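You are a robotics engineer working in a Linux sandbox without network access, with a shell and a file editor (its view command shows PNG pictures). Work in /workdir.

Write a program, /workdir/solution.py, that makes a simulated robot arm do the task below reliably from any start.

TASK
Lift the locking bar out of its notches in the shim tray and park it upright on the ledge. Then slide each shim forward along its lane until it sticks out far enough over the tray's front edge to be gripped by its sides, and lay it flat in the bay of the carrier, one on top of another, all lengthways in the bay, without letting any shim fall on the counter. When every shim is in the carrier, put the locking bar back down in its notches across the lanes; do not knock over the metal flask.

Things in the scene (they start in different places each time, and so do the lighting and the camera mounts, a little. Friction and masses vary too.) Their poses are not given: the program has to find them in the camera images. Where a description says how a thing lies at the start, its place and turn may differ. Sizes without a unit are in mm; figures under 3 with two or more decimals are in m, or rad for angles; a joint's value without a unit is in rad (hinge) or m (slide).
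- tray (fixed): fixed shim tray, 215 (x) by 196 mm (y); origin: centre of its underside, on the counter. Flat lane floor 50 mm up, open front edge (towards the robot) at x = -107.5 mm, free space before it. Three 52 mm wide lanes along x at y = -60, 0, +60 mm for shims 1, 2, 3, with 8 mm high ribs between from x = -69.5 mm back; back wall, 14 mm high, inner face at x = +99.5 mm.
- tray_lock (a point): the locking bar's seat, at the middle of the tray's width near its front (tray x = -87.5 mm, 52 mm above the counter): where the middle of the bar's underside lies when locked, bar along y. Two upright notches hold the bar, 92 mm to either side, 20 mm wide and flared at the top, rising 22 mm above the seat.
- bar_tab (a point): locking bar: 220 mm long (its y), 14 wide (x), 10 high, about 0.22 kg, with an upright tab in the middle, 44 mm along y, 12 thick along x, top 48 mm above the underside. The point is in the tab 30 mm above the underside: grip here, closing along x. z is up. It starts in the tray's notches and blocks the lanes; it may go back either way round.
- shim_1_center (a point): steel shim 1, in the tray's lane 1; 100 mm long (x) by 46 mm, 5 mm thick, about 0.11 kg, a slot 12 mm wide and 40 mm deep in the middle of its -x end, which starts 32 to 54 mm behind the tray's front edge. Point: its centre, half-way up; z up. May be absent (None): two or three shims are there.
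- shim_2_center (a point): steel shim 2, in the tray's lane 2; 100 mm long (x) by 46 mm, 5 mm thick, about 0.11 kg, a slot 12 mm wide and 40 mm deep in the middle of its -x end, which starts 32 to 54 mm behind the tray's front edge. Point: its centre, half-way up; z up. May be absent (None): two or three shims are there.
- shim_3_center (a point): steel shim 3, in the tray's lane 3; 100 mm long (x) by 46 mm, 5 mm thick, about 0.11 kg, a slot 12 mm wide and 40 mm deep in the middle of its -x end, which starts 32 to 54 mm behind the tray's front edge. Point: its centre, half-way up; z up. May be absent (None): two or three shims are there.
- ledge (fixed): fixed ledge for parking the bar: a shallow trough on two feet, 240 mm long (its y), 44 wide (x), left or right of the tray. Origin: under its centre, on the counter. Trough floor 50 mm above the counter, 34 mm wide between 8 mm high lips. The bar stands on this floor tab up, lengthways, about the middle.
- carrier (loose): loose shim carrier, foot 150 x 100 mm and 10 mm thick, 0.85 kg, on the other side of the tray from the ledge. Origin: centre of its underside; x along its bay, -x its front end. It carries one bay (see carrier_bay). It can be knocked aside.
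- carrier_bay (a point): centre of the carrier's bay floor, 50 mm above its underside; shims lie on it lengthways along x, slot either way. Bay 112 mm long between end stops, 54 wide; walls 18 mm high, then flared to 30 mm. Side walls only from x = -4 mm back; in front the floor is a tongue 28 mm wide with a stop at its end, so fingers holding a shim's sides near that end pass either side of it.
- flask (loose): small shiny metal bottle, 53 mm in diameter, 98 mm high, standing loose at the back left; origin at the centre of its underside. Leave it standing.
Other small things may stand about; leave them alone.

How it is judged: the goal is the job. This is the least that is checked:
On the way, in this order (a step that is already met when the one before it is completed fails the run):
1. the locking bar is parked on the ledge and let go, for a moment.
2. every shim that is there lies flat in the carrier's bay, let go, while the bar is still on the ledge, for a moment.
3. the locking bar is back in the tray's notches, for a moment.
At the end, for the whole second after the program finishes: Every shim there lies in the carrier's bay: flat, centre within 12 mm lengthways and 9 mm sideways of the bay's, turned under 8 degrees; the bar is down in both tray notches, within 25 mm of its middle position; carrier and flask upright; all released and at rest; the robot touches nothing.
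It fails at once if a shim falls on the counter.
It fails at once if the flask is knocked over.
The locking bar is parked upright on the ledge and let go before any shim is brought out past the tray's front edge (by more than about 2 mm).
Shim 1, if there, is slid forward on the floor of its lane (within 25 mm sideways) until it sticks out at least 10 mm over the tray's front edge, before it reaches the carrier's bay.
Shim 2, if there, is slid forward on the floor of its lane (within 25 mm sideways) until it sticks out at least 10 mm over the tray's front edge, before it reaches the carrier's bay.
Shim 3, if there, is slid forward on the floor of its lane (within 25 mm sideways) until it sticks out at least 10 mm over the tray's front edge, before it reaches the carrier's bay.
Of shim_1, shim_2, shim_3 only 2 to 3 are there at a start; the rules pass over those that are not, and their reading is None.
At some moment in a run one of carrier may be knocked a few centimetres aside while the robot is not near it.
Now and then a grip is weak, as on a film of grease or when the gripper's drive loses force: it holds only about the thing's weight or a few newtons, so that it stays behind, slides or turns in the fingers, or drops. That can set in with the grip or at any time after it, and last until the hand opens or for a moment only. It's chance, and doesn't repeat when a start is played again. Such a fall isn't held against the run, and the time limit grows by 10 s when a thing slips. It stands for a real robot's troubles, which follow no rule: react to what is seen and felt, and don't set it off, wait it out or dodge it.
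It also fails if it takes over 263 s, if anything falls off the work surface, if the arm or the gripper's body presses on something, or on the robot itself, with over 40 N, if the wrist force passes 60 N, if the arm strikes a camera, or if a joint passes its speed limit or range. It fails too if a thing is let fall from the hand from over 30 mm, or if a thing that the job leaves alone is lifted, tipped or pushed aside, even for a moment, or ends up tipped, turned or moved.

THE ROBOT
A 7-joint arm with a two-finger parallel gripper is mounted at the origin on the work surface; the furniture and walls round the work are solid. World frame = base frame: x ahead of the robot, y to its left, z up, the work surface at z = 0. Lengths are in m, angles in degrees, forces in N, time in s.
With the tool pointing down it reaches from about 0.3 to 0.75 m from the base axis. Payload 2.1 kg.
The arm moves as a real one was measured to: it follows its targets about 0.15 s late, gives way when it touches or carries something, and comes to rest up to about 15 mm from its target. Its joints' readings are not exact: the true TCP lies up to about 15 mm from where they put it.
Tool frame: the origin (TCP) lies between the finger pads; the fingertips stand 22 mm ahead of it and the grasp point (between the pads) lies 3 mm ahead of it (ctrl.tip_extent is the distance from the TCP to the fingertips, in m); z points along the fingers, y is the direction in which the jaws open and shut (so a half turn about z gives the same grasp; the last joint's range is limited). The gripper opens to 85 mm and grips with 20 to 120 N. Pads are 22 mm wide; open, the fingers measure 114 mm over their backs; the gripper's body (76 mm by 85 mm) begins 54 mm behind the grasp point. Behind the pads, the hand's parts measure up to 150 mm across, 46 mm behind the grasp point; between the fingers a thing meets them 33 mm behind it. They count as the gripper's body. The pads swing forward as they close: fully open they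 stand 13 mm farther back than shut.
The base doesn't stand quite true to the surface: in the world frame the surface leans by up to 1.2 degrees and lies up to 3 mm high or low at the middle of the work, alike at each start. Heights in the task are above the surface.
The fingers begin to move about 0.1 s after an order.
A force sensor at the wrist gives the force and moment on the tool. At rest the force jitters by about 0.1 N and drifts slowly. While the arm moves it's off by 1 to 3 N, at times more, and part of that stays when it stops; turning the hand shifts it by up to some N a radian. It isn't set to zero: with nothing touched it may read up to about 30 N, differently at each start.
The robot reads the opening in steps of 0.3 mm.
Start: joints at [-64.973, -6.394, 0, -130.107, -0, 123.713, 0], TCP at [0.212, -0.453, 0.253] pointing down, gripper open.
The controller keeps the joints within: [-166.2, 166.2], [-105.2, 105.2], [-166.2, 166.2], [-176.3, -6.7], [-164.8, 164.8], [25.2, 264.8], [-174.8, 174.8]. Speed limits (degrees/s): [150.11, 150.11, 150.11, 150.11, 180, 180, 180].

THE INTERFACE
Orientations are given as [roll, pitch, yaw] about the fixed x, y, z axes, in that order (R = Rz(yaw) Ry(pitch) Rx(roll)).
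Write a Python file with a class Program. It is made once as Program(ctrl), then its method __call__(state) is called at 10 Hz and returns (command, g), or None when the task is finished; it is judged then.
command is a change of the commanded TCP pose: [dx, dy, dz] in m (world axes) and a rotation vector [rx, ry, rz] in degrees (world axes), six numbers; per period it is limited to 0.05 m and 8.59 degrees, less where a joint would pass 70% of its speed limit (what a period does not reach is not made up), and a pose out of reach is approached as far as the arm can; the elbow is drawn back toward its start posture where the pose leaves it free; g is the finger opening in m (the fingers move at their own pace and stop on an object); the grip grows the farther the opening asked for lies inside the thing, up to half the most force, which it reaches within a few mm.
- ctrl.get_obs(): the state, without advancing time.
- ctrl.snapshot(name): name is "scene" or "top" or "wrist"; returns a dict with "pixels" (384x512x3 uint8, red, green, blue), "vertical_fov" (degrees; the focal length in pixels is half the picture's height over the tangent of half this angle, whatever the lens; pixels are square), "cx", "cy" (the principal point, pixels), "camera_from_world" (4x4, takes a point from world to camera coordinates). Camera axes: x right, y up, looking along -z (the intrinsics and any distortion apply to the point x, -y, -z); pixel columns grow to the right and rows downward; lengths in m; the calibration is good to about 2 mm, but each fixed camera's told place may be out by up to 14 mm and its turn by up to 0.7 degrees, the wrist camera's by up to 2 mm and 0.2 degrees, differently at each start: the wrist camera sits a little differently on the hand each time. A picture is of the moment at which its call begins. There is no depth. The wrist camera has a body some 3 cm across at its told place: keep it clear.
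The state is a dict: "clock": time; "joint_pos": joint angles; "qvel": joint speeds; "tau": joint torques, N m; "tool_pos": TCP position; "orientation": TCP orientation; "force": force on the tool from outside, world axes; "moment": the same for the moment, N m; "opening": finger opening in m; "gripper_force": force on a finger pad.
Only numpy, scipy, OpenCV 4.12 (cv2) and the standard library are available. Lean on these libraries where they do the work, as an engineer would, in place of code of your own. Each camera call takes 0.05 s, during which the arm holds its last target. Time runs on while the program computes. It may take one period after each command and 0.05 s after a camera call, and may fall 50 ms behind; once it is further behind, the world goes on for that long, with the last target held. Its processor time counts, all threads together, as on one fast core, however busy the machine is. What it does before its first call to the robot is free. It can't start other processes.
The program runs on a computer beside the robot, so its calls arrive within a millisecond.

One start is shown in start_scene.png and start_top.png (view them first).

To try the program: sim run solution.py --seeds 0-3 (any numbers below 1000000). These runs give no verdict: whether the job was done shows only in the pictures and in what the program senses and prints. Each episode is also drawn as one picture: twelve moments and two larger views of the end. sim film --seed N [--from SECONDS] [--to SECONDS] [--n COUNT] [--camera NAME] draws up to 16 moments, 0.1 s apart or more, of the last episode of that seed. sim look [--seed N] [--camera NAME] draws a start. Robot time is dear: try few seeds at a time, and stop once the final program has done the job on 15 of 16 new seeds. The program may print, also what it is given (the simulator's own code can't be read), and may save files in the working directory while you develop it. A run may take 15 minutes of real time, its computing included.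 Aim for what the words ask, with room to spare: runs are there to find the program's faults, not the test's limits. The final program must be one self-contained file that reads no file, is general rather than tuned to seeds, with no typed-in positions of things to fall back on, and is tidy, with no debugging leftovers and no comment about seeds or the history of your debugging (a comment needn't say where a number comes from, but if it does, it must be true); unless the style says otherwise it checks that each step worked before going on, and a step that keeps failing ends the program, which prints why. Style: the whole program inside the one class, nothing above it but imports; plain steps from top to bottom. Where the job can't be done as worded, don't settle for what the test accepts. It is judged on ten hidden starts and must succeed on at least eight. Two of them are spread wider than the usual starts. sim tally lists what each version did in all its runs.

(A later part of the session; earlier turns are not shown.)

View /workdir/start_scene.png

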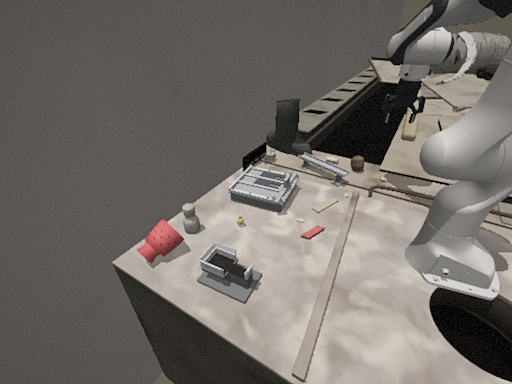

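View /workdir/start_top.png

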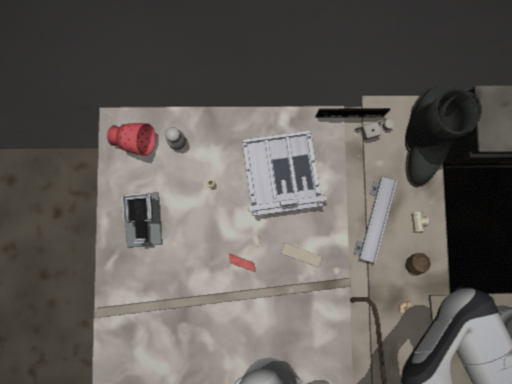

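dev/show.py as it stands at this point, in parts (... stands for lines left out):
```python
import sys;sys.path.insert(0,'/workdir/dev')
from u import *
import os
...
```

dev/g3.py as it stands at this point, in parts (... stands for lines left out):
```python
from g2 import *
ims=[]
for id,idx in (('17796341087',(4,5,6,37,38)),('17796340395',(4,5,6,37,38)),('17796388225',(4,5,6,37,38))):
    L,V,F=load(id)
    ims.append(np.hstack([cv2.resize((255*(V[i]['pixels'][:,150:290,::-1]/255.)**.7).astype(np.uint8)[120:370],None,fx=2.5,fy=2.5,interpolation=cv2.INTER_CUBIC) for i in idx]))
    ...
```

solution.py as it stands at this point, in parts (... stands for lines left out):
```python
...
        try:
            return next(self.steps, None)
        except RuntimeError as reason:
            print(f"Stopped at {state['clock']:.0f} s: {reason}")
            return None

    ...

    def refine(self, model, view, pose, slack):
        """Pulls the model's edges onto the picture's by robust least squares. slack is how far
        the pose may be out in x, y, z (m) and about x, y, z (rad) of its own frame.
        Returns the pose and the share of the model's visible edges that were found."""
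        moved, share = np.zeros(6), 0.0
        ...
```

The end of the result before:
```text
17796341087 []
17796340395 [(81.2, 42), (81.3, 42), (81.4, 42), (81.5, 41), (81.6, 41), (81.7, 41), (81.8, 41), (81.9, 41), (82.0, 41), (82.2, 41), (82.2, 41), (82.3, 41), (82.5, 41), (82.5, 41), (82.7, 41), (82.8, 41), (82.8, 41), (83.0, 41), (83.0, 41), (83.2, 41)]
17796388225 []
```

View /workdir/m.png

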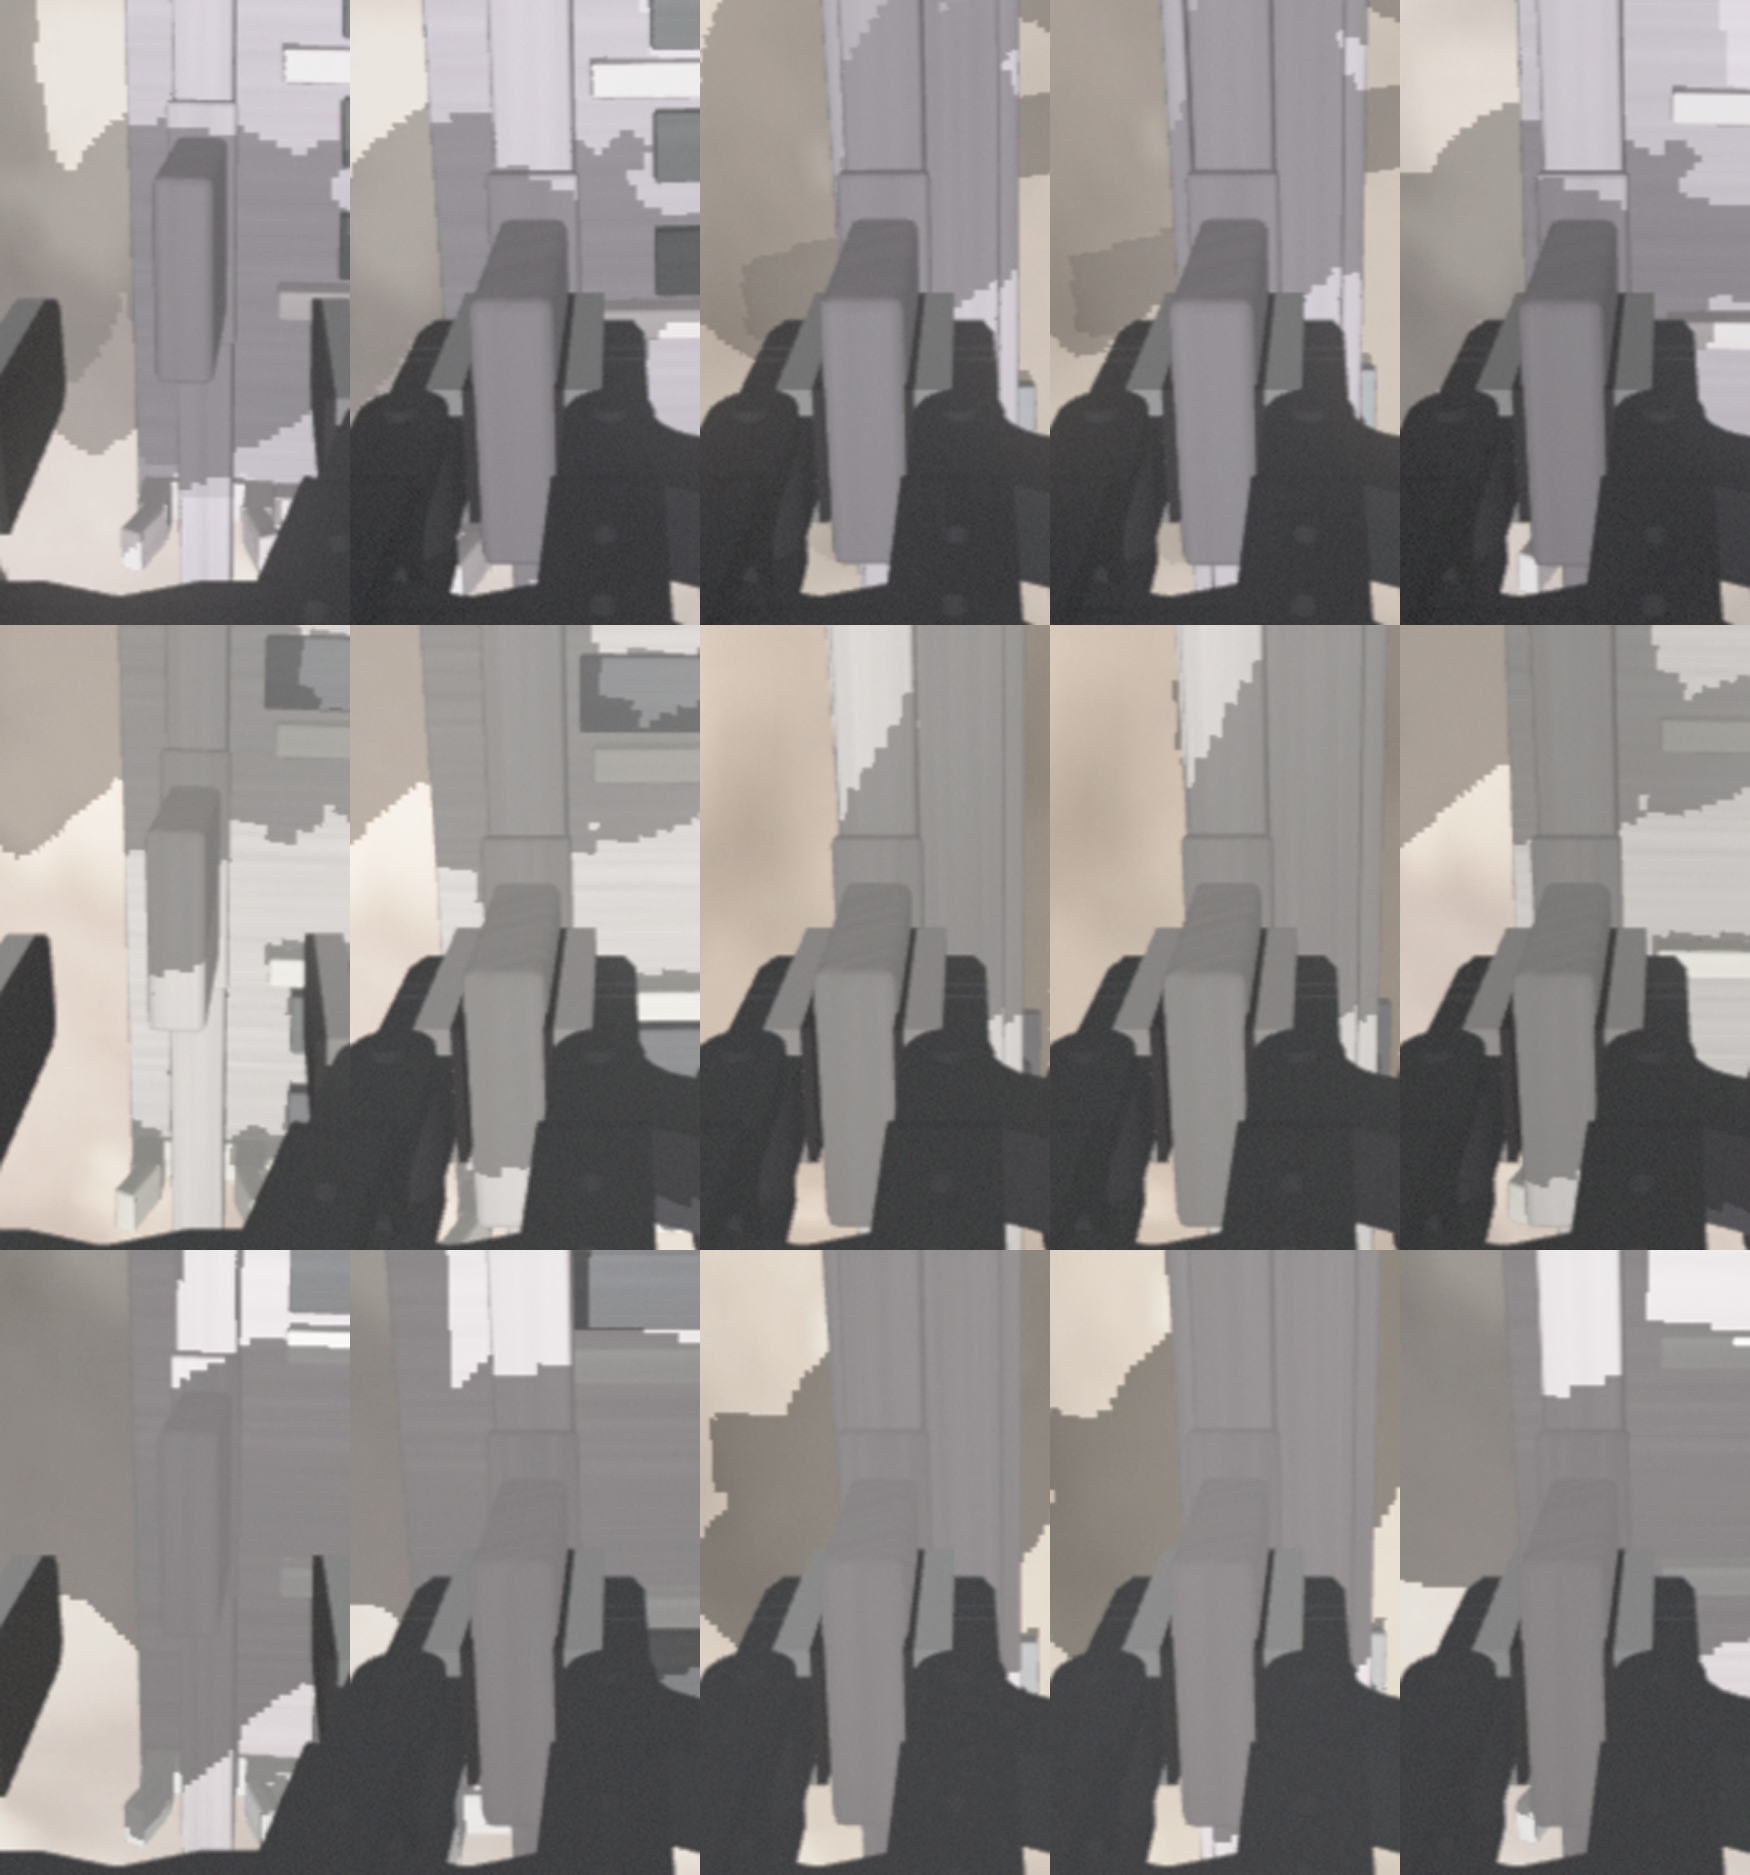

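```bash
cd /workdir; cp solution.py dev/v2.py; cat > solution.py <<'E'
import itertools

import cv2
import numpy as np
from scipy.spatial.transform import Rotation


class Program:
    """Parks the locking bar, stacks the shims in the carrier and puts the bar back.

    Things are found by fitting models of their edges: roughly in the top camera, then closely
    in the wrist camera, whose fits share the error of the joint readings and so cancel it.
    Heights are finished by touch. The steps are generators that yield one command per period.
    A step that goes wrong raises InterruptedError and is tried again; RuntimeError ends the run.

    Poses are 4x4 matrices in m. The hand's frame is the tool's turned over, so that its z points
    up when the fingers point down. Edge models and boxes are written in mm.
    """

    TRIES = 5
    LANES = (-0.06, 0.0, 0.06)
    FLOOR = 0.05                    # height of the floors of the lanes, the ledge and the bay
    FRONT = -0.1075                 # the tray's front edge
    SEAT = (-0.0875, 0.0, 0.052)    # the bar's seat in the tray
    SHIM_LENGTH, SHIM_WIDTH, SHIM_THICKNESS = 0.1, 0.046, 0.005
    TAB_THICKNESS, PAD_WIDTH = 0.012, 0.022
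    OVERHANG = 0.04                 # leaves a shim's centre of mass 13 mm inside the front edge
    SHIM_GRIP = 0.02                # from a shim's slotted end to the middle of the pads
    BAR_GRIP = 0.037                # from the bar's underside up to the TCP
    WIDE_OPEN, SHIM_OPEN, BAR_OPEN = 0.085, 0.064, 0.045
    CARRY = 0.145                   # TCP height at which a held thing clears everything

    def __init__(self, ctrl):
        self.build_models()
        self.ctrl = ctrl
        self.state = ctrl.get_obs()
        self.home = self.hand()
        self.sent = self.vector(self.home)
        self.goals = [self.sent] * 3
        self.trim = np.zeros(6)
        self.free_force = self.state["force"]
        self.jaws = self.WIDE_OPEN
        self.held_width, self.held_boxes = None, []
        self.tip = ctrl.tip_extent
        self.steps = self.job()

    def __call__(self, state):
        self.state = state
        try:
            return next(self.steps, None)
        except RuntimeError as reason:
            print(f"Stopped at {state['clock']:.0f} s: {reason}")
            return None

    # ------------------------------------------------------------------ the job
    def job(self):
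        self.survey()
        yield from self.persist("inspect the ledge", self.inspect_ledge, self.back_off)
        yield from self.persist("inspect the tray", self.inspect_tray, self.back_off)
        yield from self.persist("park the bar", self.park_bar, self.recover_bar)
        for self.stacked, (self.lane, in_tray) in enumerate(self.shims):
            self.shim = self.tray @ in_tray
            yield from self.persist("stack a shim", self.stack_shim, self.recover_shim)
        yield from self.persist("put the bar back", self.replace_bar, self.recover_bar)
        print(f"Done at {self.state['clock']:.0f} s: {len(self.shims)} shims stacked, bar back in its notches")

    def persist(self, purpose, step, recover):
        for attempt in range(self.TRIES):
            try:
                if attempt:
                    yield from recover()
                return (yield from step())
            except InterruptedError as trouble:
                print(f"{self.state['clock']:.0f} s, trying to {purpose}: {trouble}")
                self.halt()
        raise RuntimeError(f"could not {purpose} in {self.TRIES} tries")

    @staticmethod
    def check(condition, trouble):
        if not condition:
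            raise InterruptedError(trouble)

    # ------------------------------------------------------------------ finding the fixtures
    def survey(self):
        """Rough poses of the tray, the ledge and the carrier from the top camera."""
        self.first_view = self.look("top")
        poses = []
        for name, model, turns in (("tray", self.tray_model, range(-45, 46, 3)),
                                   ("ledge", self.ledge_model, range(0, 180, 3)),
                                   ("carrier", self.empty_carrier_model, range(0, 360, 8))):
            pose, share = self.locate_from_above(model, self.first_view, turns)[0]
            if share < 0.4:
                raise RuntimeError(f"the top camera does not show the {name}")
            poses.append(pose)
        self.tray, self.ledge, self.carrier = poses

    def inspect_ledge(self):
        yield from self.move(self.facing_out(self.ledge @ self.frame(z=0.21, yaw=90)))
        guesses = self.spread(self.ledge, z=(-0.012, 0, 0.012), yaw=(-3, -1.5, 0, 1.5, 3))
        ledge, share = self.locate(self.ledge_model, self.look(), guesses, 0.05, height=0.01, tilt=0.3)
        self.check(share > 0.45, "it is not in sight")
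        self.ledge = ledge

    def inspect_tray(self):
        """The tray's pose, which lanes hold shims and where, and where the bar lies."""
        yield from self.move(self.tray @ self.frame(z=0.22))
        view = self.look()
        guesses = self.spread(self.tray, z=(-0.012, 0, 0.012), yaw=(-3, -1.5, 0, 1.5, 3))
        tray, share = self.locate(self.tray_model, view, guesses, 0.05, height=0.01, tilt=1.2)
        self.check(share > 0.5, "it is not in sight")
        self.tray, self.ledge, self.carrier = tray, self.level(self.ledge, tray), self.level(self.carrier, tray)
        self.shims = []
        for lane in self.LANES:
            guess = tray @ self.frame(-0.015, lane, self.FLOOR + self.SHIM_THICKNESS / 2)
            shim, share = self.locate(self.shim_model, view, [guess], (0.03, 0.008))
            if share > 0.5:
                self.shims.append((lane, self.relative(tray, shim)))
        self.check(len(self.shims) >= 2, "fewer than two shims are in sight")
        self.bar, _ = self.locate_seated_bar(view)

    def find_carrier(self):
        """Looks down on the carrier, and from higher up all round if it has been knocked aside."""
        last_seen = self.carrier
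        for ahead in (0.0, 0.14, -0.12, None):
            yield from self.move(self.carrier @ self.frame(0.035, 0, 0.18))
            guesses = self.spread(self.carrier, z=(-0.007, 0, 0.007), yaw=(-4, -2, 0, 2, 4))
            carrier, share = self.locate(self.carrier_model, self.look(), guesses, 0.045, height=0.01, tilt=0.2)
            if share > 0.6 and self.distance(carrier, self.carrier) < 0.02:
                self.carrier = self.level(carrier, self.tray)
                return
            self.check(ahead is not None, "the carrier is not in sight")
            if share <= 0.6:
                yield from self.move(last_seen @ self.frame(ahead + 0.035, 0, 0.32))
                guesses = self.spread(last_seen, x=np.arange(-1, 2) * 0.08 + ahead, y=np.arange(-2, 3) * 0.08,
                                      yaw=range(-42, 43, 7))
                carrier, share = self.locate(self.carrier_model, self.look(), guesses, 0.045, height=0.01,
                                             cell=0.0025, count=5)
            if share > 0.5:
                self.carrier = self.level(carrier, self.tray)

    # ------------------------------------------------------------------ the bar
    def park_bar(self):
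        if self.held_width is None:
            yield from self.pick_bar()
        yield from self.set_bar_on_ledge()

    def replace_bar(self):
        if self.held_width is None:
            yield from self.pick_bar()
        yield from self.set_bar_in_notches()
        yield from self.move(self.tray @ self.frame(-0.02, 0, 0.21))
        view = self.look()
        self.refit_tray(view)
        self.bar, share = self.locate_seated_bar(view)
        self.check(share > 0.3 and abs(self.relative(self.tray, self.bar)[1, 3]) < 0.015,
                   "it is not seen in the middle of its notches")

    def pick_bar(self):
        """Grips the tab, lifts a little to see that the bar comes along, then lifts it clear."""
        self.jaws = self.BAR_OPEN
        grip = self.relative(self.bar, self.facing_out(self.bar @ self.frame(z=self.BAR_GRIP, yaw=90)))
        yield from self.move(self.frame(z=0.07) @ self.bar @ grip)
        in_tray = self.relative(self.tray, self.bar)
        if self.distance(in_tray, self.frame(*self.SEAT)) < 0.03:
            self.refit_tray(self.look())
            self.bar = self.tray @ in_tray
        grasp = self.bar @ grip
        gap = yield from self.lower(grasp)
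        self.check(gap < 0.012, "the fingers met something above the tab")
        yield from self.grip(self.TAB_THICKNESS, [(-115, 115, -9, 9, -39, -25), (-25, 25, -7, 7, -25, 12)])
        self.bared = self.finger_showing()
        for height in (grasp[2, 3] + 0.02, self.CARRY):
            yield from self.rise(height)
            if not self.bar_in_hand():
                yield from self.lower(grasp, touch=8.0)
                yield from self.release(self.BAR_OPEN)
                raise InterruptedError("the bar slid in the fingers as it was lifted")
        self.bar = None

    def set_bar_on_ledge(self):
        target = self.facing_out(self.ledge @ self.frame(z=self.FLOOR + self.BAR_GRIP, yaw=90))
        yield from self.move(self.frame(z=0.055) @ target, speed=0.2)
        self.bar = target @ self.frame(z=-self.BAR_GRIP, yaw=90)
        # A bar that has turned in the fingers touches with one end first and is pressed level.
        gap = yield from self.lower(target, touch=2.5 if self.bar_in_hand() else 9.0)
        self.check(gap > -0.01, "the bar found nothing to stand on")
        yield from self.release(self.BAR_OPEN)
        yield from self.rise(self.CARRY)

    def set_bar_in_notches(self):
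        seat = self.frame(*self.SEAT) @ self.frame(z=self.BAR_GRIP, yaw=90)
        seat = self.relative(self.tray, self.facing_out(self.tray @ seat))
        yield from self.move(self.frame(z=0.055) @ self.tray @ seat, speed=0.2)
        self.check(self.bar_in_hand(), "the bar slid in the fingers")
        # The last shim showed where the jaws' middle lies as the camera sees it.
        seat = seat @ self.frame(0, -self.in_hand[1, 3], 0, -self.heading(self.in_hand))

        def track():
            self.refit_tray(self.look())
            return self.tray @ seat

        self.bar = self.tray @ self.frame(*self.SEAT)
        gap = yield from self.lower(track(), touch=4.0, track=track)
        self.check(abs(gap) < 0.006, f"the bar stopped {1e3 * gap:.0f} mm above its seat")
        yield from self.release(self.BAR_OPEN)
        yield from self.rise(self.CARRY)

    def recover_bar(self):
        """Stands a bar that is still held on the ledge for a fresh grip, or finds one that fell."""
        yield from self.back_off()
        if self.held_width is not None:
            self.bar = None
            yield from self.set_bar_on_ledge()
        elif self.bar is None:
            for rough in (yield from self.find_changes(self.bar_model, range(0, 180, 3))):
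                self.bar = yield from self.inspect_fallen(self.bar_model, rough, 90, roll=(-13, -6, 0, 6, 13))
                if self.bar is not None:
                    return
            raise RuntimeError("the bar fell and is not to be seen standing upright")

    def locate_seated_bar(self, view):
        seat = self.tray @ self.frame(*self.SEAT)
        return self.locate(self.bar_model, view, [seat], (0.004, 0.028), turn=0.5, cell=0.001)

    def finger_showing(self):
        """The share of black finger in the part of the picture that a well held tab's top covers."""
        view = self.look()
        top = [(x, y, 0.048 - self.BAR_GRIP) for x in np.linspace(-0.008, 0.008, 9) for y in np.linspace(-0.008, 0.008, 60)]
        grey = view["pixels"].mean(2, dtype=np.float32)
        black = np.median(grey[-10:])
        return np.mean(self.sample(grey, self.project(view, self.apply(self.hand(), top))[None]) < 1.7 * black)

    def bar_in_hand(self):
        return self.finger_showing() < self.bared + 0.05 and self.state["gripper_force"] > 20

    # ------------------------------------------------------------------ the shims
    def stack_shim(self):
        if self.shim is None and self.held_width is None:
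            return
        if self.held_width is None:
            if self.needs_sliding():
                yield from self.slide_shim()
            self.jaws = self.SHIM_OPEN
            yield from self.find_carrier()
            yield from self.pick_shim()
        yield from self.lay_shim()

    def needs_sliding(self):
        """Whether the shim lies on the lane floor with too little of it beyond the front edge."""
        shim = self.relative(self.tray, self.shim)
        x, y, z = shim[:3, 3]
        on_floor = abs(x) < 0.11 and abs(y) < 0.08 and abs(z - self.FLOOR - self.SHIM_THICKNESS / 2) < 0.005
        return on_floor and shim[0, 0] > 0.95 and self.FRONT + self.SHIM_LENGTH / 2 - x < self.OVERHANG - 0.006

    def slide_shim(self):
        """Sets the shut fingers on the lane floor behind the shim and pushes it forward."""
        self.jaws = 0.0
        shim = self.relative(self.tray, self.shim)
        lane = min(self.LANES, key=lambda y: abs(y - shim[1, 3]))
        behind = min(shim[0, 3] + self.SHIM_LENGTH / 2 + self.PAD_WIDTH, 0.08)
        yield from self.move(self.tray @ self.frame(behind, lane, self.CARRY), precision=None)
        yield from self.move(self.tray @ self.frame(behind, lane, 0.115))
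        self.refit_tray(self.look())
        floor = self.FLOOR + self.ctrl.tip_extent
        gap = yield from self.lower(self.tray @ self.frame(behind, lane, floor), touch=2.5)
        self.check(abs(gap) < 0.009, "the fingers did not find the lane floor")
        self.tip = self.ctrl.tip_extent + gap
        rear = self.FRONT - self.OVERHANG + self.SHIM_LENGTH
        end = self.tray @ self.frame(rear + self.PAD_WIDTH / 2, lane, floor + gap)
        yield from self.move(end, speed=0.05, precision=0.0015, press=2.0)
        self.shim = self.overhanging(lane)
        yield from self.rise(self.CARRY - 0.02)

    def overhanging(self, lane):
        return self.tray @ self.frame(self.FRONT - self.OVERHANG + self.SHIM_LENGTH / 2, lane,
                                      self.FLOOR + self.SHIM_THICKNESS / 2)

    def shim_grip(self):
        """The hand's pose on a shim. The fingertips, 2.7 mm farther back than when shut, end only
        1.5 mm below it, so that they clear a shim already in the bay."""
        return self.frame(self.SHIM_GRIP - self.SHIM_LENGTH / 2, 0, self.tip - 0.0042 - self.SHIM_THICKNESS / 2)

    def pick_shim(self):
        """Grips the slotted end, lifts a little to see that the shim stays level, then lifts it clear."""
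        yield from self.move(self.frame(z=0.065) @ self.shim @ self.shim_grip())
        guesses = self.spread(self.shim, yaw=(-8, -4, 0, 4, 8))
        shim, share = self.locate(self.shim_model, self.look(), guesses, 0.02, cell=0.001)
        if share < 0.45:
            shim, share = self.locate(self.bay_shim_model, self.look(), guesses, 0.02, cell=0.001)
        self.check(share > 0.45, "the shim is not where it should be")
        self.shim = shim
        self.check(not self.needs_sliding(), "the shim does not stick out far enough")
        grasp = shim @ self.shim_grip()
        gap = yield from self.lower(grasp)
        self.check(gap < 0.007, "the fingers met something above the shim")
        yield from self.grip(self.SHIM_WIDTH, [(-23, 83, -25, 25, -22, -12)])
        self.in_hand = np.linalg.inv(self.shim_grip())
        for height in (grasp[2, 3] + 0.022, self.CARRY):
            yield from self.rise(height)
            in_hand = self.shim_in_hand()
            if in_hand is None and height < self.CARRY:
                yield from self.lower(grasp, touch=8.0)
                yield from self.release(self.SHIM_OPEN)
            self.check(in_hand is not None, "the shim turned in the fingers as it was lifted")
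            self.in_hand = in_hand

    def shim_in_hand(self):
        """The shim's pose in the hand, or None if it no longer lies level where it was gripped."""
        view = self.look(mask_held=False)
        expected = self.hand() @ self.in_hand
        shim, share = self.locate(self.held_shim_model, view, [expected], 0.003, height=0.003, tilt=(0.1, 4.0), cell=0.0005)
        in_hand = self.relative(self.hand(), shim)
        if share > 0.45 and abs(in_hand[2, 0]) < 0.09 and self.state["gripper_force"] > 20:
            return self.frame(*in_hand[:3, 3], self.heading(in_hand))
        return None

    def bay(self):
        """Where the present shim belongs."""
        return self.carrier @ self.frame(z=self.FLOOR + (self.stacked + 0.5) * self.SHIM_THICKNESS)

    def lay_shim(self):
        """Lowers the shim into the bay, steering by the carrier's front end, until it rests."""
        grip = np.linalg.inv(self.in_hand)

        def refit(reach):
            carrier, share = self.locate(self.carrier_model, self.look(), [self.carrier], reach, turn=0.1, cell=0.001)
            if share > 0.5:
                self.carrier = carrier
            return share > 0.5

        def track():
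            refit(0.003)
            return self.bay() @ grip

        yield from self.move(self.frame(z=0.065) @ self.bay() @ grip, speed=0.2)
        before = self.carrier
        if not refit(0.012) or self.distance(before, self.carrier) > 0.01:
            yield from self.find_carrier()
            yield from self.move(self.frame(z=0.065) @ self.bay() @ grip, speed=0.2)
            self.check(refit(0.012), "the carrier is not in sight")
        self.shim = self.bay()
        gap = yield from self.lower(self.bay() @ grip, touch=2.5, track=track)
        self.check(abs(gap) < 0.0065, f"the shim stopped {1e3 * gap:.0f} mm above its place")
        yield from self.release(self.SHIM_OPEN)
        yield from self.rise(self.CARRY)
        self.shim = yield from self.inspect_bay()
        self.check(self.lies_in_bay(self.shim), "the shim is not seen lying flat in the bay")

    def inspect_bay(self):
        """The pose of the uppermost shim in or on the bay, or None."""
        yield from self.move(self.carrier @ self.frame(0, 0, self.CARRY))
        view = self.look()
        carrier, share = self.locate(self.carrier_model, view, [self.carrier], 0.008, turn=0.5, cell=0.001)
        if share > 0.5:
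            self.carrier = carrier
        turns = (-4, -2, 0, 2, 4)
        flat = self.locate(self.bay_shim_model, view, self.spread(self.bay(), yaw=turns), (0.008, 0.006),
                           height=0.003, cell=0.001, count=2)
        if flat[1] > 0.6:
            return flat[0]
        guesses = self.spread(self.bay(), z=(0.008, 0.018, 0.03), yaw=range(-16, 17, 4), pitch=(-16, -8, 0, 8, 16))
        perched = self.locate(self.bay_shim_model, view, guesses, 0.03, height=0.005, tilt=8, count=6)
        shim, share = perched if perched[1] > flat[1] + 0.1 else flat
        return shim if share > 0.4 else None

    def lies_in_bay(self, shim):
        if shim is None:
            return False
        offset = self.relative(self.bay(), shim)
        return np.all(np.abs(offset[:3, 3]) < [0.01, 0.007, 0.007]) and abs(offset[0, 0]) > 0.99 and offset[2, 2] > 0.996

    def recover_shim(self):
        """Ends with the shim held level, or lying at self.shim, or safe in the bay (self.shim is None)."""
        yield from self.back_off()
        if self.held_width is not None:
            yield from self.rise(0.2)
            yield from self.move(self.tray @ self.frame(-0.05, self.lane, 0.2), speed=0.2)
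            if self.shim_in_hand() is not None:
                return
            yield from self.lay_shim_back()
        if self.shim is not None and not self.lies_in_bay(self.shim):
            self.shim = yield from self.inspect_fallen(self.shim_model, self.shim, 0, pitch=(-30, -15, 0, 15, 30))
            if self.shim is not None and not self.lies_in_bay(self.shim):
                return
        for rough in (yield from self.find_changes(self.shim_model, range(0, 360, 8))):
            if self.distance(rough, self.bay()) > 0.05:
                self.shim = yield from self.inspect_fallen(self.shim_model, rough, 0, pitch=(-30, -15, 0, 15, 30))
                if self.shim is not None and not self.lies_in_bay(self.shim):
                    return
        yield from self.find_carrier()
        self.shim = yield from self.inspect_bay()
        self.check(self.shim is not None, "the shim is nowhere to be seen")
        if self.lies_in_bay(self.shim):
            self.shim = None

    def lay_shim_back(self):
        """Stands a dangling shim's far end in its lane and, with a loose grip, swings it down flat."""
        self.shim = self.overhanging(self.lane)
        end = self.shim @ self.shim_grip()
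        start = self.tray @ self.frame(-0.05, self.lane, self.relative(self.tray, end)[2, 3])
        height = yield from self.lower(self.frame(z=0.012) @ start, touch=3.0)
        self.jaws = self.state["opening"] + 0.0008
        lever = self.SHIM_LENGTH - self.SHIM_GRIP
        for angle in np.linspace(np.arcsin(np.clip((height + 0.012) / lever, 0.2, 1)), 0.15, 4):
            yield from self.move(end @ self.frame(lever * (1 - np.cos(angle)), 0, lever * np.sin(angle)),
                                 speed=0.05, precision=None, press=6.0)
        yield from self.lower(end, touch=6.0)
        yield from self.release(self.SHIM_OPEN)
        yield from self.rise(self.CARRY)

    # ------------------------------------------------------------------ finding what fell
    def find_changes(self, model, turns):
        """Takes the arm back to its start and returns likely poses of the model among the things
        that differ from the first top picture."""
        self.jaws = self.WIDE_OPEN
        yield from self.rise(self.home[2, 3])
        yield from self.move(self.home)
        view = self.look("top")
        changed = np.abs(cv2.merge(view["logs"]) - cv2.merge(self.first_view["logs"])).max(2) > 0.1
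        view["usable"] = cv2.dilate(changed.astype(np.float32), np.ones((5, 5)))
        return [pose for pose, share in self.locate_from_above(model, view, turns, 0.025) if share > 0.35]

    def inspect_fallen(self, model, rough, hand_turn, **tilts):
        """The full pose of a thing lying near a rough pose, at any height and tilt, or None."""
        self.jaws = self.WIDE_OPEN
        rough = self.level(rough, self.tray)
        rough[2, 3] = self.tray[2, 3]
        yield from self.move(self.facing_out(rough @ self.frame(z=0.2, yaw=hand_turn)) @ self.frame(0.02))
        turns = [turn + half for turn in range(-12, 13, 4) for half in ((0,) if hand_turn else (0, 180))]
        guesses = self.spread(rough, z=(0.002, 0.027, 0.052, 0.075), yaw=turns, **tilts)
        pose, share = self.locate(model, self.look(), guesses, 0.05, height=0.015, tilt=8, cell=0.002, count=8)
        if share < 0.6:
            return None
        yield from self.move(self.facing_out(self.level(pose, self.tray) @ self.frame(z=0.14, yaw=hand_turn)))
        guesses = self.spread(pose, z=(-0.006, 0, 0.006), pitch=(-6, 0, 6), roll=(-8, 0, 8))
        pose, share = self.locate(model, self.look(), guesses, 0.015, height=0.01, tilt=6, count=4)
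        if self.relative(self.tray, pose)[2, 2] > 0.997:
            pose = self.level(pose, self.tray)
        return pose if share > 0.6 else None

    # ------------------------------------------------------------------ motion
    def hand(self):
        return self.frame(*self.state["tool_pos"], *self.state["orientation"][::-1]) @ self.frame(roll=180)

    def load(self):
        return self.state["force"] - self.free_force

    def tick(self, goal, gain=0.0, press=None):
        """One period towards a goal vector. The trim integrates away the error that friction and
        sag leave; with press, it gives way upward rather than bear down with more than that."""
        if self.held_width is not None and self.state["opening"] < self.held_width - 0.006:
            self.held_width, self.held_boxes = None, []
            raise InterruptedError("the fingers lost their hold")
        error = 0.6 * self.goals[0] + 0.4 * self.goals[1] - self.vector(self.hand())
        step = gain * self.limited(error, 0.003, 1.0)
        if press and self.load()[2] > press:
            step[2] = 0.0003 * (self.load()[2] - press)
        self.trim = self.limited(self.trim + step, 0.02, 4.0)
        self.goals = self.goals[1:] + [goal]
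        before, self.sent = self.sent, goal + self.trim
        turn = Rotation.from_matrix(self.frame(*self.sent)[:3, :3] @ self.frame(*before)[:3, :3].T)
        yield np.r_[(self.sent - before)[:3], turn.as_rotvec(degrees=True)], self.jaws

    def move(self, pose, speed=0.3, precision=0.005, press=None, fade=0.85):
        """A smooth straight move, then a short wait until the hand is within precision of the pose."""
        start, end = self.goals[-1], self.vector(pose)
        length, angle = np.linalg.norm((end - start)[:3]), np.abs(end - start)[3:].max()
        count = int(10 * max(1.5 * length / speed, 1.5 * angle / 70, np.sqrt(10 * length))) + 1
        force = self.state["force"]
        for u in np.arange(1, count + 1) / count:
            self.check(np.linalg.norm(self.state["force"] - force) < 20, "the hand ran into something")
            self.trim *= 1.0 if press else fade
            yield from self.tick(start + (end - start) * u * u * (3 - 2 * u), 0.25 if press else 0.0, press)
        for waited in range(15 if precision else 0):
            if waited >= 3 and np.abs(end - self.vector(self.hand()))[:2 if press else 3].max() < precision:
                break
            yield from self.tick(end, 0.35 if waited >= 2 else 0.0, press)

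    def rise(self, height):
        """Straight up. The joints' friction changes sign on the way up, and so must the trim."""
        goal = self.goals[-1].copy()
        if height > goal[2]:
            goal[2] = height
            if self.goals[-1][2] <= self.goals[0][2]:
                self.trim = self.limited(-self.trim, 0.005, 1.0)
                self.trim[2] = 0.004
            yield from self.move(self.frame(*goal), speed=0.12, precision=None, fade=1.0)

    def lower(self, pose, touch=None, track=None):
        """Sinks steadily to the pose or, with touch, until that force is felt, and returns how far
        above the pose the hand stopped. track gives a fresh pose now and then on the way."""
        target, forces = self.vector(pose), []
        while True:
            gap = self.state["tool_pos"][2] - target[2]
            forces.append(self.state["force"])
            self.free_force = np.median(forces[:15], 0)
            if self.load()[2] > (touch or 5.0) or gap < (-0.012 if touch else 0.0023):
                break
            self.check(np.linalg.norm(self.load()) < 20, "the hand ran into something")
            if track and len(forces) % 5 == 0 and gap > 0.02:
                target = self.vector(track())
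            goal = self.goals[-1] + self.limited(target - self.goals[-1], 0.003, 2.0)
            goal[2] = self.goals[-1][2] - np.interp(gap, [0.008, 0.02], [0.001, 0.0022])
            yield from self.tick(goal, np.array([0.35, 0.35, 0.0, 0.35, 0.35, 0.35]))
        goal = self.goals[-1].copy()
        goal[2] = self.state["tool_pos"][2]
        self.goals, self.trim = [goal] * 3, self.sent - goal
        return gap

    def halt(self):
        """Makes the present pose the goal."""
        self.goals = [self.vector(self.hand())] * 3
        self.trim = self.limited(self.sent - self.goals[-1], 0.003, 1.0)

    def back_off(self):
        if self.held_width is None and self.state["opening"] > 0.005 and self.jaws == 0.0:
            yield from self.release(self.state["opening"] + 0.02)
        yield from self.rise(self.CARRY)

    def grip(self, width, boxes):
        """Shuts the fingers on a thing of known width; boxes are what it then hides from the camera."""
        self.jaws = 0.0
        for _ in range(8):
            yield np.zeros(6), self.jaws
        opening, force = self.state["opening"], self.state["gripper_force"]
        if abs(opening - width) > 0.004 or force < 20:
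            yield from self.release(width + 0.02)
            raise InterruptedError(f"the fingers shut to {1e3 * opening:.0f} mm with {force:.0f} N")
        self.held_width, self.held_boxes = width, boxes

    def release(self, opening):
        self.jaws, self.held_width, self.held_boxes = min(opening, self.WIDE_OPEN), None, []
        for _ in range(6):
            yield np.zeros(6), self.jaws

    # ------------------------------------------------------------------ geometry
    @staticmethod
    def frame(x=0.0, y=0.0, z=0.0, yaw=0.0, pitch=0.0, roll=0.0):
        """A pose from a position and angles in degrees."""
        pose = np.eye(4)
        pose[:3, :3] = Rotation.from_euler("xyz", [roll, pitch, yaw], degrees=True).as_matrix()
        pose[:3, 3] = x, y, z
        return pose

    @staticmethod
    def vector(pose):
        """x, y, z, yaw, pitch, roll of a hand pose, the yaw within the last joint's range."""
        yaw, pitch, roll = Rotation.from_matrix(pose[:3, :3]).as_euler("ZYX", degrees=True)
        bearing = np.degrees(np.arctan2(pose[1, 3], pose[0, 3]))
        return np.r_[pose[:3, 3], bearing + np.clip((yaw - bearing + 180) % 360 - 180, -168, 168), pitch, roll]

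    @staticmethod
    def limited(vector, length, angle):
        bound = np.repeat([length, angle], 3)
        return np.clip(vector, -bound, bound)

    @staticmethod
    def apply(pose, points):
        return np.asarray(points) @ pose[:3, :3].T + pose[:3, 3]

    @staticmethod
    def relative(base, pose):
        return np.linalg.inv(base) @ pose

    @staticmethod
    def distance(pose, other):
        return np.linalg.norm((pose - other)[:2, 3])

    @staticmethod
    def heading(pose):
        return np.degrees(np.arctan2(pose[1, 0], pose[0, 0]))

    def level(self, pose, base):
        """The pose with the tilt of base."""
        result = base @ self.frame(yaw=self.heading(pose) - self.heading(base))
        result[:3, 3] = pose[:3, 3]
        return result

    def facing_out(self, pose):
        """Of a hand pose and its half turn, the one nearer the middle of the last joint's range."""
        return pose if pose[:2, 0] @ pose[:2, 3] > 0 else pose @ self.frame(yaw=180)

    def spread(self, pose, x=(0,), y=(0,), z=(0,), yaw=(0,), pitch=(0,), roll=(0,)):
        return [pose @ self.frame(*offset) for offset in itertools.product(x, y, z, yaw, pitch, roll)]

    # ------------------------------------------------------------------ edge models
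    @staticmethod
    def edges(corners, z, shade, step, z_facing=None):
        """Samples along a line of corners with the thing on its left. Each row holds a point, its
        outward normal, the shade (+1 lighter inside, -1 darker inside, 0 either) and the height
        at which the edge shows when the camera is on its outer side."""
        corners, rows = np.array(corners, float), []
        for a, b in zip(corners, corners[1:]):
            length = np.linalg.norm(b - a)
            count = max(1, round(length / step))
            for u in (np.arange(count) + 0.5) / count:
                x, y = a + u * (b - a)
                rows.append([x / 1e3, y / 1e3, z / 1e3, (b - a)[1] / length, (a - b)[0] / length, 0,
                             shade, (z if z_facing is None else z_facing) / 1e3])
        return np.array(rows)

    def build_models(self):
        """Each model has its edges, the boxes that may hide them, their usual height, and the
        colour that sets it off best against the warm counter: blue if light, red if dark."""
        edges, red, blue = self.edges, 0, 2

        def model(colour, height, parts, solids=()):
            return dict(colour=colour, height=height / 1e3, edges=np.vstack(parts), solids=solids)

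        def box(x0, x1, y0, y1):
            return [(x0, y0), (x1, y0), (x1, y1), (x0, y1), (x0, y0)]

        ribs = [edges([(99.5, y1), (-69.5, y1)], 58, 1, 6) for y1 in (-86, -26, 34, 98)]
        ribs += [edges([(-69.5, y0), (99.5, y0)], 58, 1, 6) for y0 in (-98, -34, 26, 86)]
        ribs += [edges([(-69.5, y + 4), (-69.5, y - 4)], 58, 1, 0.8) for y in (-30, 30)]
        circle = np.linspace(0, 2 * np.pi, 17)
        screws = [edges(np.c_[x + 3.4 * np.cos(circle), y + 3.4 * np.sin(circle)], 58.5, -1, 2)
                  for x in (-50, 20, 90) for y in (-92, 92)]
        self.tray_model = model(blue, 58, ribs + screws + [
            edges(box(99.5, 107.5, -98, 98), 64, 1, 5), edges([(-107.5, 84), (-107.5, -84)], 50, 1, 4)])

        self.ledge_model = model(blue, 55, [
            edges([(22, -120), (22, 120)], 58, 1, 4, 46), edges([(-22, 120), (-22, -120)], 58, 1, 4, 46),
            edges([(22, 120), (-22, 120)], 50, 1, 1.5), edges([(-22, -120), (22, -120)], 50, 1, 1.5)])

        self.bar_model = model(blue, 10, [
            edges([(7, -108), (7, 108)], 10, 0, 6), edges([(-7, 108), (-7, -108)], 10, 0, 6),
            edges([(7, 110), (-7, 110)], 10, 1, 0.6), edges([(-7, -110), (7, -110)], 10, 1, 0.6),
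            edges(box(-6, 6, -22, 22), 47.5, 0, 3)], [(-5.5, 5.5, -21, 21, 10, 46)])

        rims = [edges(box(*sides), z, 1, 3) for sides, z in (
            ((-4, 56, 27, 30), 68), ((-4, 56, -30, -27), 68), ((56.3, 59.5, -27, 27), 68),
            ((-4, 64, 35.7, 39), 80), ((-4, 64, -39, -35.7), 80), ((64.5, 67.7, -30, 30), 80))]
        stop_and_foot = [edges(box(-59.5, -56.3, -14, 14), 68, 1, 1.5), edges(box(-68, -64.7, -14, 14), 80, 1, 1.5),
                         edges(box(-75, 75, -50, 50), 9, -1, 2.5, 0)]
        floor = [edges([(-56, 14), (-56, -14)], 50, -1, 2, 68),
                 edges([(-4, -27), (56, -27), (56, 27), (-4, 27)], 50, -1, 2, 68),
                 edges([(-56, -14), (-4, -14), (-4, -27)], 50, -1, 2), edges([(-4, 27), (-4, 14), (-56, 14)], 50, -1, 2)]
        solids = [(-4, 60, -30, 30, 11, 49), (-60, -4, -13, 13, 11, 49), (-66, -61, -13, 13, 70, 78),
                  (-4, 64, 31, 38, 70, 78), (-4, 64, -38, -31, 70, 78), (60, 67, -30, 30, 70, 78)]
        self.carrier_model = model(red, 50, stop_and_foot + rims, solids)
        self.empty_carrier_model = model(red, 50, stop_and_foot + floor, solids)

        outline = [(-50, -23), (50, -23), (50, 23), (-50, 23), (-50, 6), (-10, 6), (-10, -6), (-50, -6), (-50, -23)]
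        self.shim_model = model(red, 0, [edges(outline, 2.5, -1, 2.5, -2.5)])
        self.bay_shim_model = model(red, 0, [edges(outline, 2.5, 0, 2.5)])
        self.held_shim_model = model(red, 0, [
            edges(outline[3:5], 2.5, 0, 1, -2.5), edges(outline[7:9], 2.5, 0, 1, -2.5),
            edges(outline[5:7], 2.5, 0, 0.6, -2.5), edges(outline[4:6], 2.5, 0, 2, -2.5),
            edges(outline[6:8], 2.5, 0, 2, -2.5)])

    # ------------------------------------------------------------------ vision
    def look(self, camera="wrist", mask_held=True):
        """A picture with its camera and a mask of the pixels that the hand leaves free. Taking
        logarithms gives an edge the same contrast in shadow as in light."""
        self.state = self.ctrl.get_obs()
        shot = self.ctrl.snapshot(camera)
        pixels, to_camera = shot["pixels"], np.diag([1.0, -1, -1, 1]) @ shot["camera_from_world"]
        focal = pixels.shape[0] / 2 / np.tan(np.radians(shot["vertical_fov"] / 2))
        lens = np.array([[focal, 0, shot["cx"]], [0, focal, shot["cy"]], [0, 0, 1]])
        view = dict(matrix=lens @ to_camera[:3], eye=np.linalg.inv(to_camera)[:3, 3], pixels=pixels,
                    logs=cv2.split(np.log(cv2.GaussianBlur(pixels.astype(np.float32), (0, 0), 0.7) + 8)),
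                    usable=np.zeros(pixels.shape[:2], np.float32))
        view["usable"][5:-5, 5:-5] = 1
        if camera == "wrist":
            jaw = 500 * self.state["opening"]
            tip = -23 + 13 * (jaw / 42.5) ** 2
            boxes = [(-12, 12, jaw, jaw + 13, tip, 50), (-12, 12, -jaw - 13, -jaw, tip, 50),
                     (-18, 18, jaw + 4, 75, tip + 38, 60), (-18, 18, -75, -jaw - 4, tip + 38, 60),
                     (-9, 40, -75, 75, 51, 90)]
            for box in boxes + (self.held_boxes if mask_held else []):
                corners = np.array(list(itertools.product(*np.reshape(box, (3, 2))))) / 1e3
                outline = self.project(view, self.apply(self.hand(), corners)).round().astype(np.int32)
                cv2.fillConvexPoly(view["usable"], cv2.convexHull(outline), 0)
        return view

    @staticmethod
    def project(view, points):
        homogeneous = points @ view["matrix"][:, :3].T + view["matrix"][:, 3]
        return homogeneous[..., :2] / homogeneous[..., 2:]

    @staticmethod
    def sample(image, pixels):
        return cv2.remap(image, pixels.astype(np.float32), None, cv2.INTER_LINEAR, borderMode=cv2.BORDER_REPLICATE)

    def visible_edges(self, model, pose, view):
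        """World points, outward normals and shades of the edges that the thing itself does not hide."""
        rows, eye = model["edges"], self.apply(np.linalg.inv(pose), view["eye"])
        points = rows[:, :3].copy()
        facing = np.sum((eye - points) * rows[:, 3:6], 1) > 0
        points[facing, 2] = rows[facing, 7]
        keep = np.ones(len(rows), bool)
        for box in model["solids"]:
            cuts = (np.reshape(box, (3, 2)) / 1e3 - eye[:, None]) / (points - eye + 1e-9)[..., None]
            enter, leave = cuts.min(2).max(1), cuts.max(2).min(1)
            keep &= (enter > leave) | (enter > 1)
        return self.apply(pose, points[keep]), rows[keep, 3:6] @ pose[:3, :3].T, rows[keep, 6]

    def refit_tray(self, view):
        """Follows the few millimetres by which the tray seems to move as the arm's posture changes."""
        tray, share = self.locate(self.tray_model, view, [self.tray], 0.009, height=0.002, turn=0.3, cell=0.001)
        if share > 0.45:
            self.tray = tray

    def locate_from_above(self, model, view, turns, height=0.0):
        """The likeliest poses anywhere in the arm's reach, with their shares, best first."""
        guesses = self.spread(self.frame(0.52, 0, height), yaw=turns)
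        poses = self.search(model, view, guesses, (0.3, 0.55), 0.003, 3)
        fits = [self.refine(model, view, pose, [0.01, 0.01, 0.001, 0.001, 0.001, 0.1]) for pose in poses]
        return sorted(fits, key=lambda fit: -fit[1])

    def locate(self, model, view, guesses, reach, height=0.0004, tilt=0.05, turn=3.0, cell=0.0015, count=1):
        """The best fit within reach of one of the guesses, and the share of its edges found.
        height (m), tilt and turn (degrees) say how far a guess may be out in those."""
        slack = np.r_[0.01, 0.01, height, np.radians(np.broadcast_to(tilt, 2)), np.radians(turn)]
        poses = self.search(model, view, guesses, reach, cell, count)
        return max((self.refine(model, view, pose, slack) for pose in poses), key=lambda fit: fit[1])

    def search(self, model, view, guesses, reach, cell, count):
        """Warps the picture onto a level plane, slides each guess over it, and returns the few
        poses at which the model's edges run best with the picture's."""
        radius = int(1.15 * np.linalg.norm(model["edges"][:, :2], axis=1).max() / cell) + 6
        half = (np.broadcast_to(reach, 2) / cell).astype(int)
        grid = np.dstack(np.meshgrid(*[np.arange(-h - radius, h + radius + 1) * cell for h in half], [0.0]))
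        found, fields = [], {}
        for guess in guesses:
            centre = guess[:3, 3] + [0, 0, model["height"]]
            if tuple(centre) not in fields:
                fields[tuple(centre)] = self.edge_field(view, model["colour"], centre + grid)
            points, normals, shades = self.visible_edges(model, guess, view)
            rays = points - view["eye"]
            flat = view["eye"] + rays * (centre[2] - view["eye"][2]) / rays[:, 2:] - centre
            col, row = np.clip(np.round(flat[:, :2] / cell).astype(int) + radius, 0, 2 * radius).T
            nx, ny = normals[:, 0], normals[:, 1]
            template = np.zeros((2 * radius + 1, 2 * radius + 1, 4), np.float32)
            np.add.at(template, (row, col), np.c_[-shades * nx, -shades * ny, (nx * nx - ny * ny) / 2, nx * ny])
            _, score, _, place = cv2.minMaxLoc(cv2.matchTemplate(fields[tuple(centre)], template, cv2.TM_CCORR))
            found.append((score, self.frame(*(np.array(place) - half) * cell) @ guess))
        best = []
        for _, pose in sorted(found, key=lambda item: -item[0]):
            if all(np.linalg.norm((pose - other)[:3, 3]) > 0.015 or np.abs(pose - other)[:3, :3].max() > 0.2
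                   for other in best):
                best.append(pose)
            if len(best) == count:
                break
        return best

    def edge_field(self, view, colour, grid):
        """The picture's edge direction at a grid of world points, as its single and doubled angle."""
        pixels = self.project(view, grid)
        plan = cv2.GaussianBlur(self.sample(view["logs"][colour], pixels), (0, 0), 0.8)
        gx, gy = cv2.Sobel(plan, -1, 1, 0) / 8, cv2.Sobel(plan, -1, 0, 1) / 8
        size = np.hypot(gx, gy) + 1e-6
        weight, cos, sin = self.sample(view["usable"], pixels) * size / (size + 0.04), gx / size, gy / size
        return cv2.merge([weight * cos, weight * sin, weight * (cos * cos - sin * sin), weight * 2 * cos * sin])

    def refine(self, model, view, pose, slack):
        """Pulls the model's edges onto the picture's by robust least squares. slack is how far the
        pose may be out along (m) and about (rad) its axes. Returns the pose and the share found."""
        moved, offsets = np.zeros(6), np.arange(-6, 6.01, 0.25)
        for span in (4.0, 3.0, 2.0, 1.5, 1.2, 1.2):
            points, normals, shades = self.visible_edges(model, pose, view)
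            free = self.sample(view["usable"], self.project(view, points)[None])[0] > 0.5
            if free.sum() < 20:
                return pose, 0.0
            points, normals, shades = points[free], normals[free], shades[free, None]
            pixels = self.project(view, points)
            along = self.project(view, points + 1e-3 * np.cross(pose[:3, 2], normals)) - pixels
            across = along[:, ::-1] * [-1, 1] / np.linalg.norm(along, axis=1, keepdims=True)
            profile = self.sample(view["logs"][model["colour"]], pixels[:, None] + offsets[:, None] * across[:, None])
            fall = profile[:, :-4] - profile[:, 4:]
            fall = np.where(shades == 0, np.abs(fall), fall * shades)
            peaks = (fall >= np.roll(fall, 1, 1)) & (fall >= np.roll(fall, -1, 1)) & (fall > 0.02)
            merit = peaks * fall / (np.abs(fall) + 0.05) * np.exp(-0.5 * (offsets[2:-2] / span) ** 2)
            miss, weight = offsets[2:-2][merit.argmax(1)], merit.max(1)
            axes = pose[:3, :3].T
            motions = list(axes) + [np.cross(axis, points - pose[:3, 3]) for axis in axes]
            jacobian = np.column_stack([np.sum((self.project(view, points + 1e-4 * motion) - pixels) * across, 1) / 1e-4
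                                        for motion in motions])
            prior, change = np.diag(4 / np.square(slack)), np.zeros(6)
            for _ in range(4):
                robust = weight / (1 + (2.5 * (miss - jacobian @ change) / span) ** 2)
                change = np.linalg.solve(jacobian.T @ (jacobian * robust[:, None]) + prior,
                                         jacobian.T @ (robust * miss) - prior @ moved)
            moved += change
            pose = pose @ self.frame(*change[:3], *np.degrees(change[:2:-1]))
        found = (weight > 0.15) & (np.abs(miss - jacobian @ change) < 1.3)
        return pose, found.sum() / max(len(found), 0.3 * len(free))
E
cat > dev/off.py <<'E'
import sys;sys.path.insert(0,'/workdir');sys.path.insert(0,'/workdir/dev')
from show import *
import time
from solution import Program
np.set_printoptions(precision=1,suppress=True,linewidth=170)
class C:
    tip_extent=.022
    def set(s,v):
        s.st=v['st'];K,R,t=cv2.decomposeProjectionMatrix(v['matrix'])[:3];K/=K[2,2]
        T=np.eye(4);T[:3]=np.linalg.inv(K)@v['matrix']
        s.sh=dict(pixels=v['pixels'],cx=K[0,2],cy=K[1,2],vertical_fov=np.degrees(2*np.arctan(192/K[0,0])),camera_from_world=np.diag([1,-1,-1,1.])@T)
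    def get_obs(s): return s.st
    def snapshot(s,n): return s.sh
def mk(V):
    c=C();c.set(V[0]);return c,Program(c)
def d(T): return np.r_[T[:3,3]*1e3,Rot.from_matrix(T[:3,:3]).as_euler('ZYX',degrees=True)]
E
cat > dev/o1.py <<'E'
from off import *
for id in ('17513595490','17796340395','17796631447','17796388225','17796341087'):
    L,V,F=load(id);c,P=mk(V);t=time.time();P.survey();print(id,'survey',time.time()-t,d(P.tray),d(P.ledge),d(P.carrier))
    P.move=lambda *a,**k: iter(())
    ol=P.locate
    def loc(m,v,*a,**k):
        t=time.time();r=ol(m,v,*a,**k);P.last=r;P.dt=time.time()-t;return r
    P.locate=loc
    c.set(V[1]);list(P.inspect_ledge());print(' ledge',d(P.ledge),P.last[1])
    c.set(V[2]);list(P.inspect_tray());print(' tray',d(P.tray),[d(s) for l,s in P.shims],'bar',d(P.relative(P.tray,P.bar)),P.last[1])
    for i,v in enumerate(V):
        if v['cam']!='wrist' or i<4: continue
        c.set(v);P.state=c.st;o=c.st['opening'];h=P.relative(P.tray,P.hand());fs=[f for f in F if f[0]==i]
        P.held_boxes=[]
        if .009<o<.014:
            P.held_boxes=[(-115, 115, -9, 9, -39, -25), (-25, 25, -7, 7, -25, 12)];print('   v%d finger'%i,round(P.finger_showing(),3))
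        if abs(h[0,3])<.1 and abs(h[1,3])<.07 and (o<.02 or abs(h[0,0])<.3):
            P.refit_tray(P.look());print('   v%d tray'%i,d(P.last[0]),round(P.last[1],2),round(P.dt,3))
        if .043<o<.0448 and c.st['gripper_force']>30:
            P.in_hand=P.frame(.03,0,-.008);r=P.shim_in_hand();print('   v%d held'%i,r is not None,d(P.relative(P.hand(),P.last[0])),round(P.last[1],2),round(P.dt,3),'z',round(P.hand()[2,3],3))
E
cd dev; OMP_NUM_THREADS=1 python3 o1.py
```

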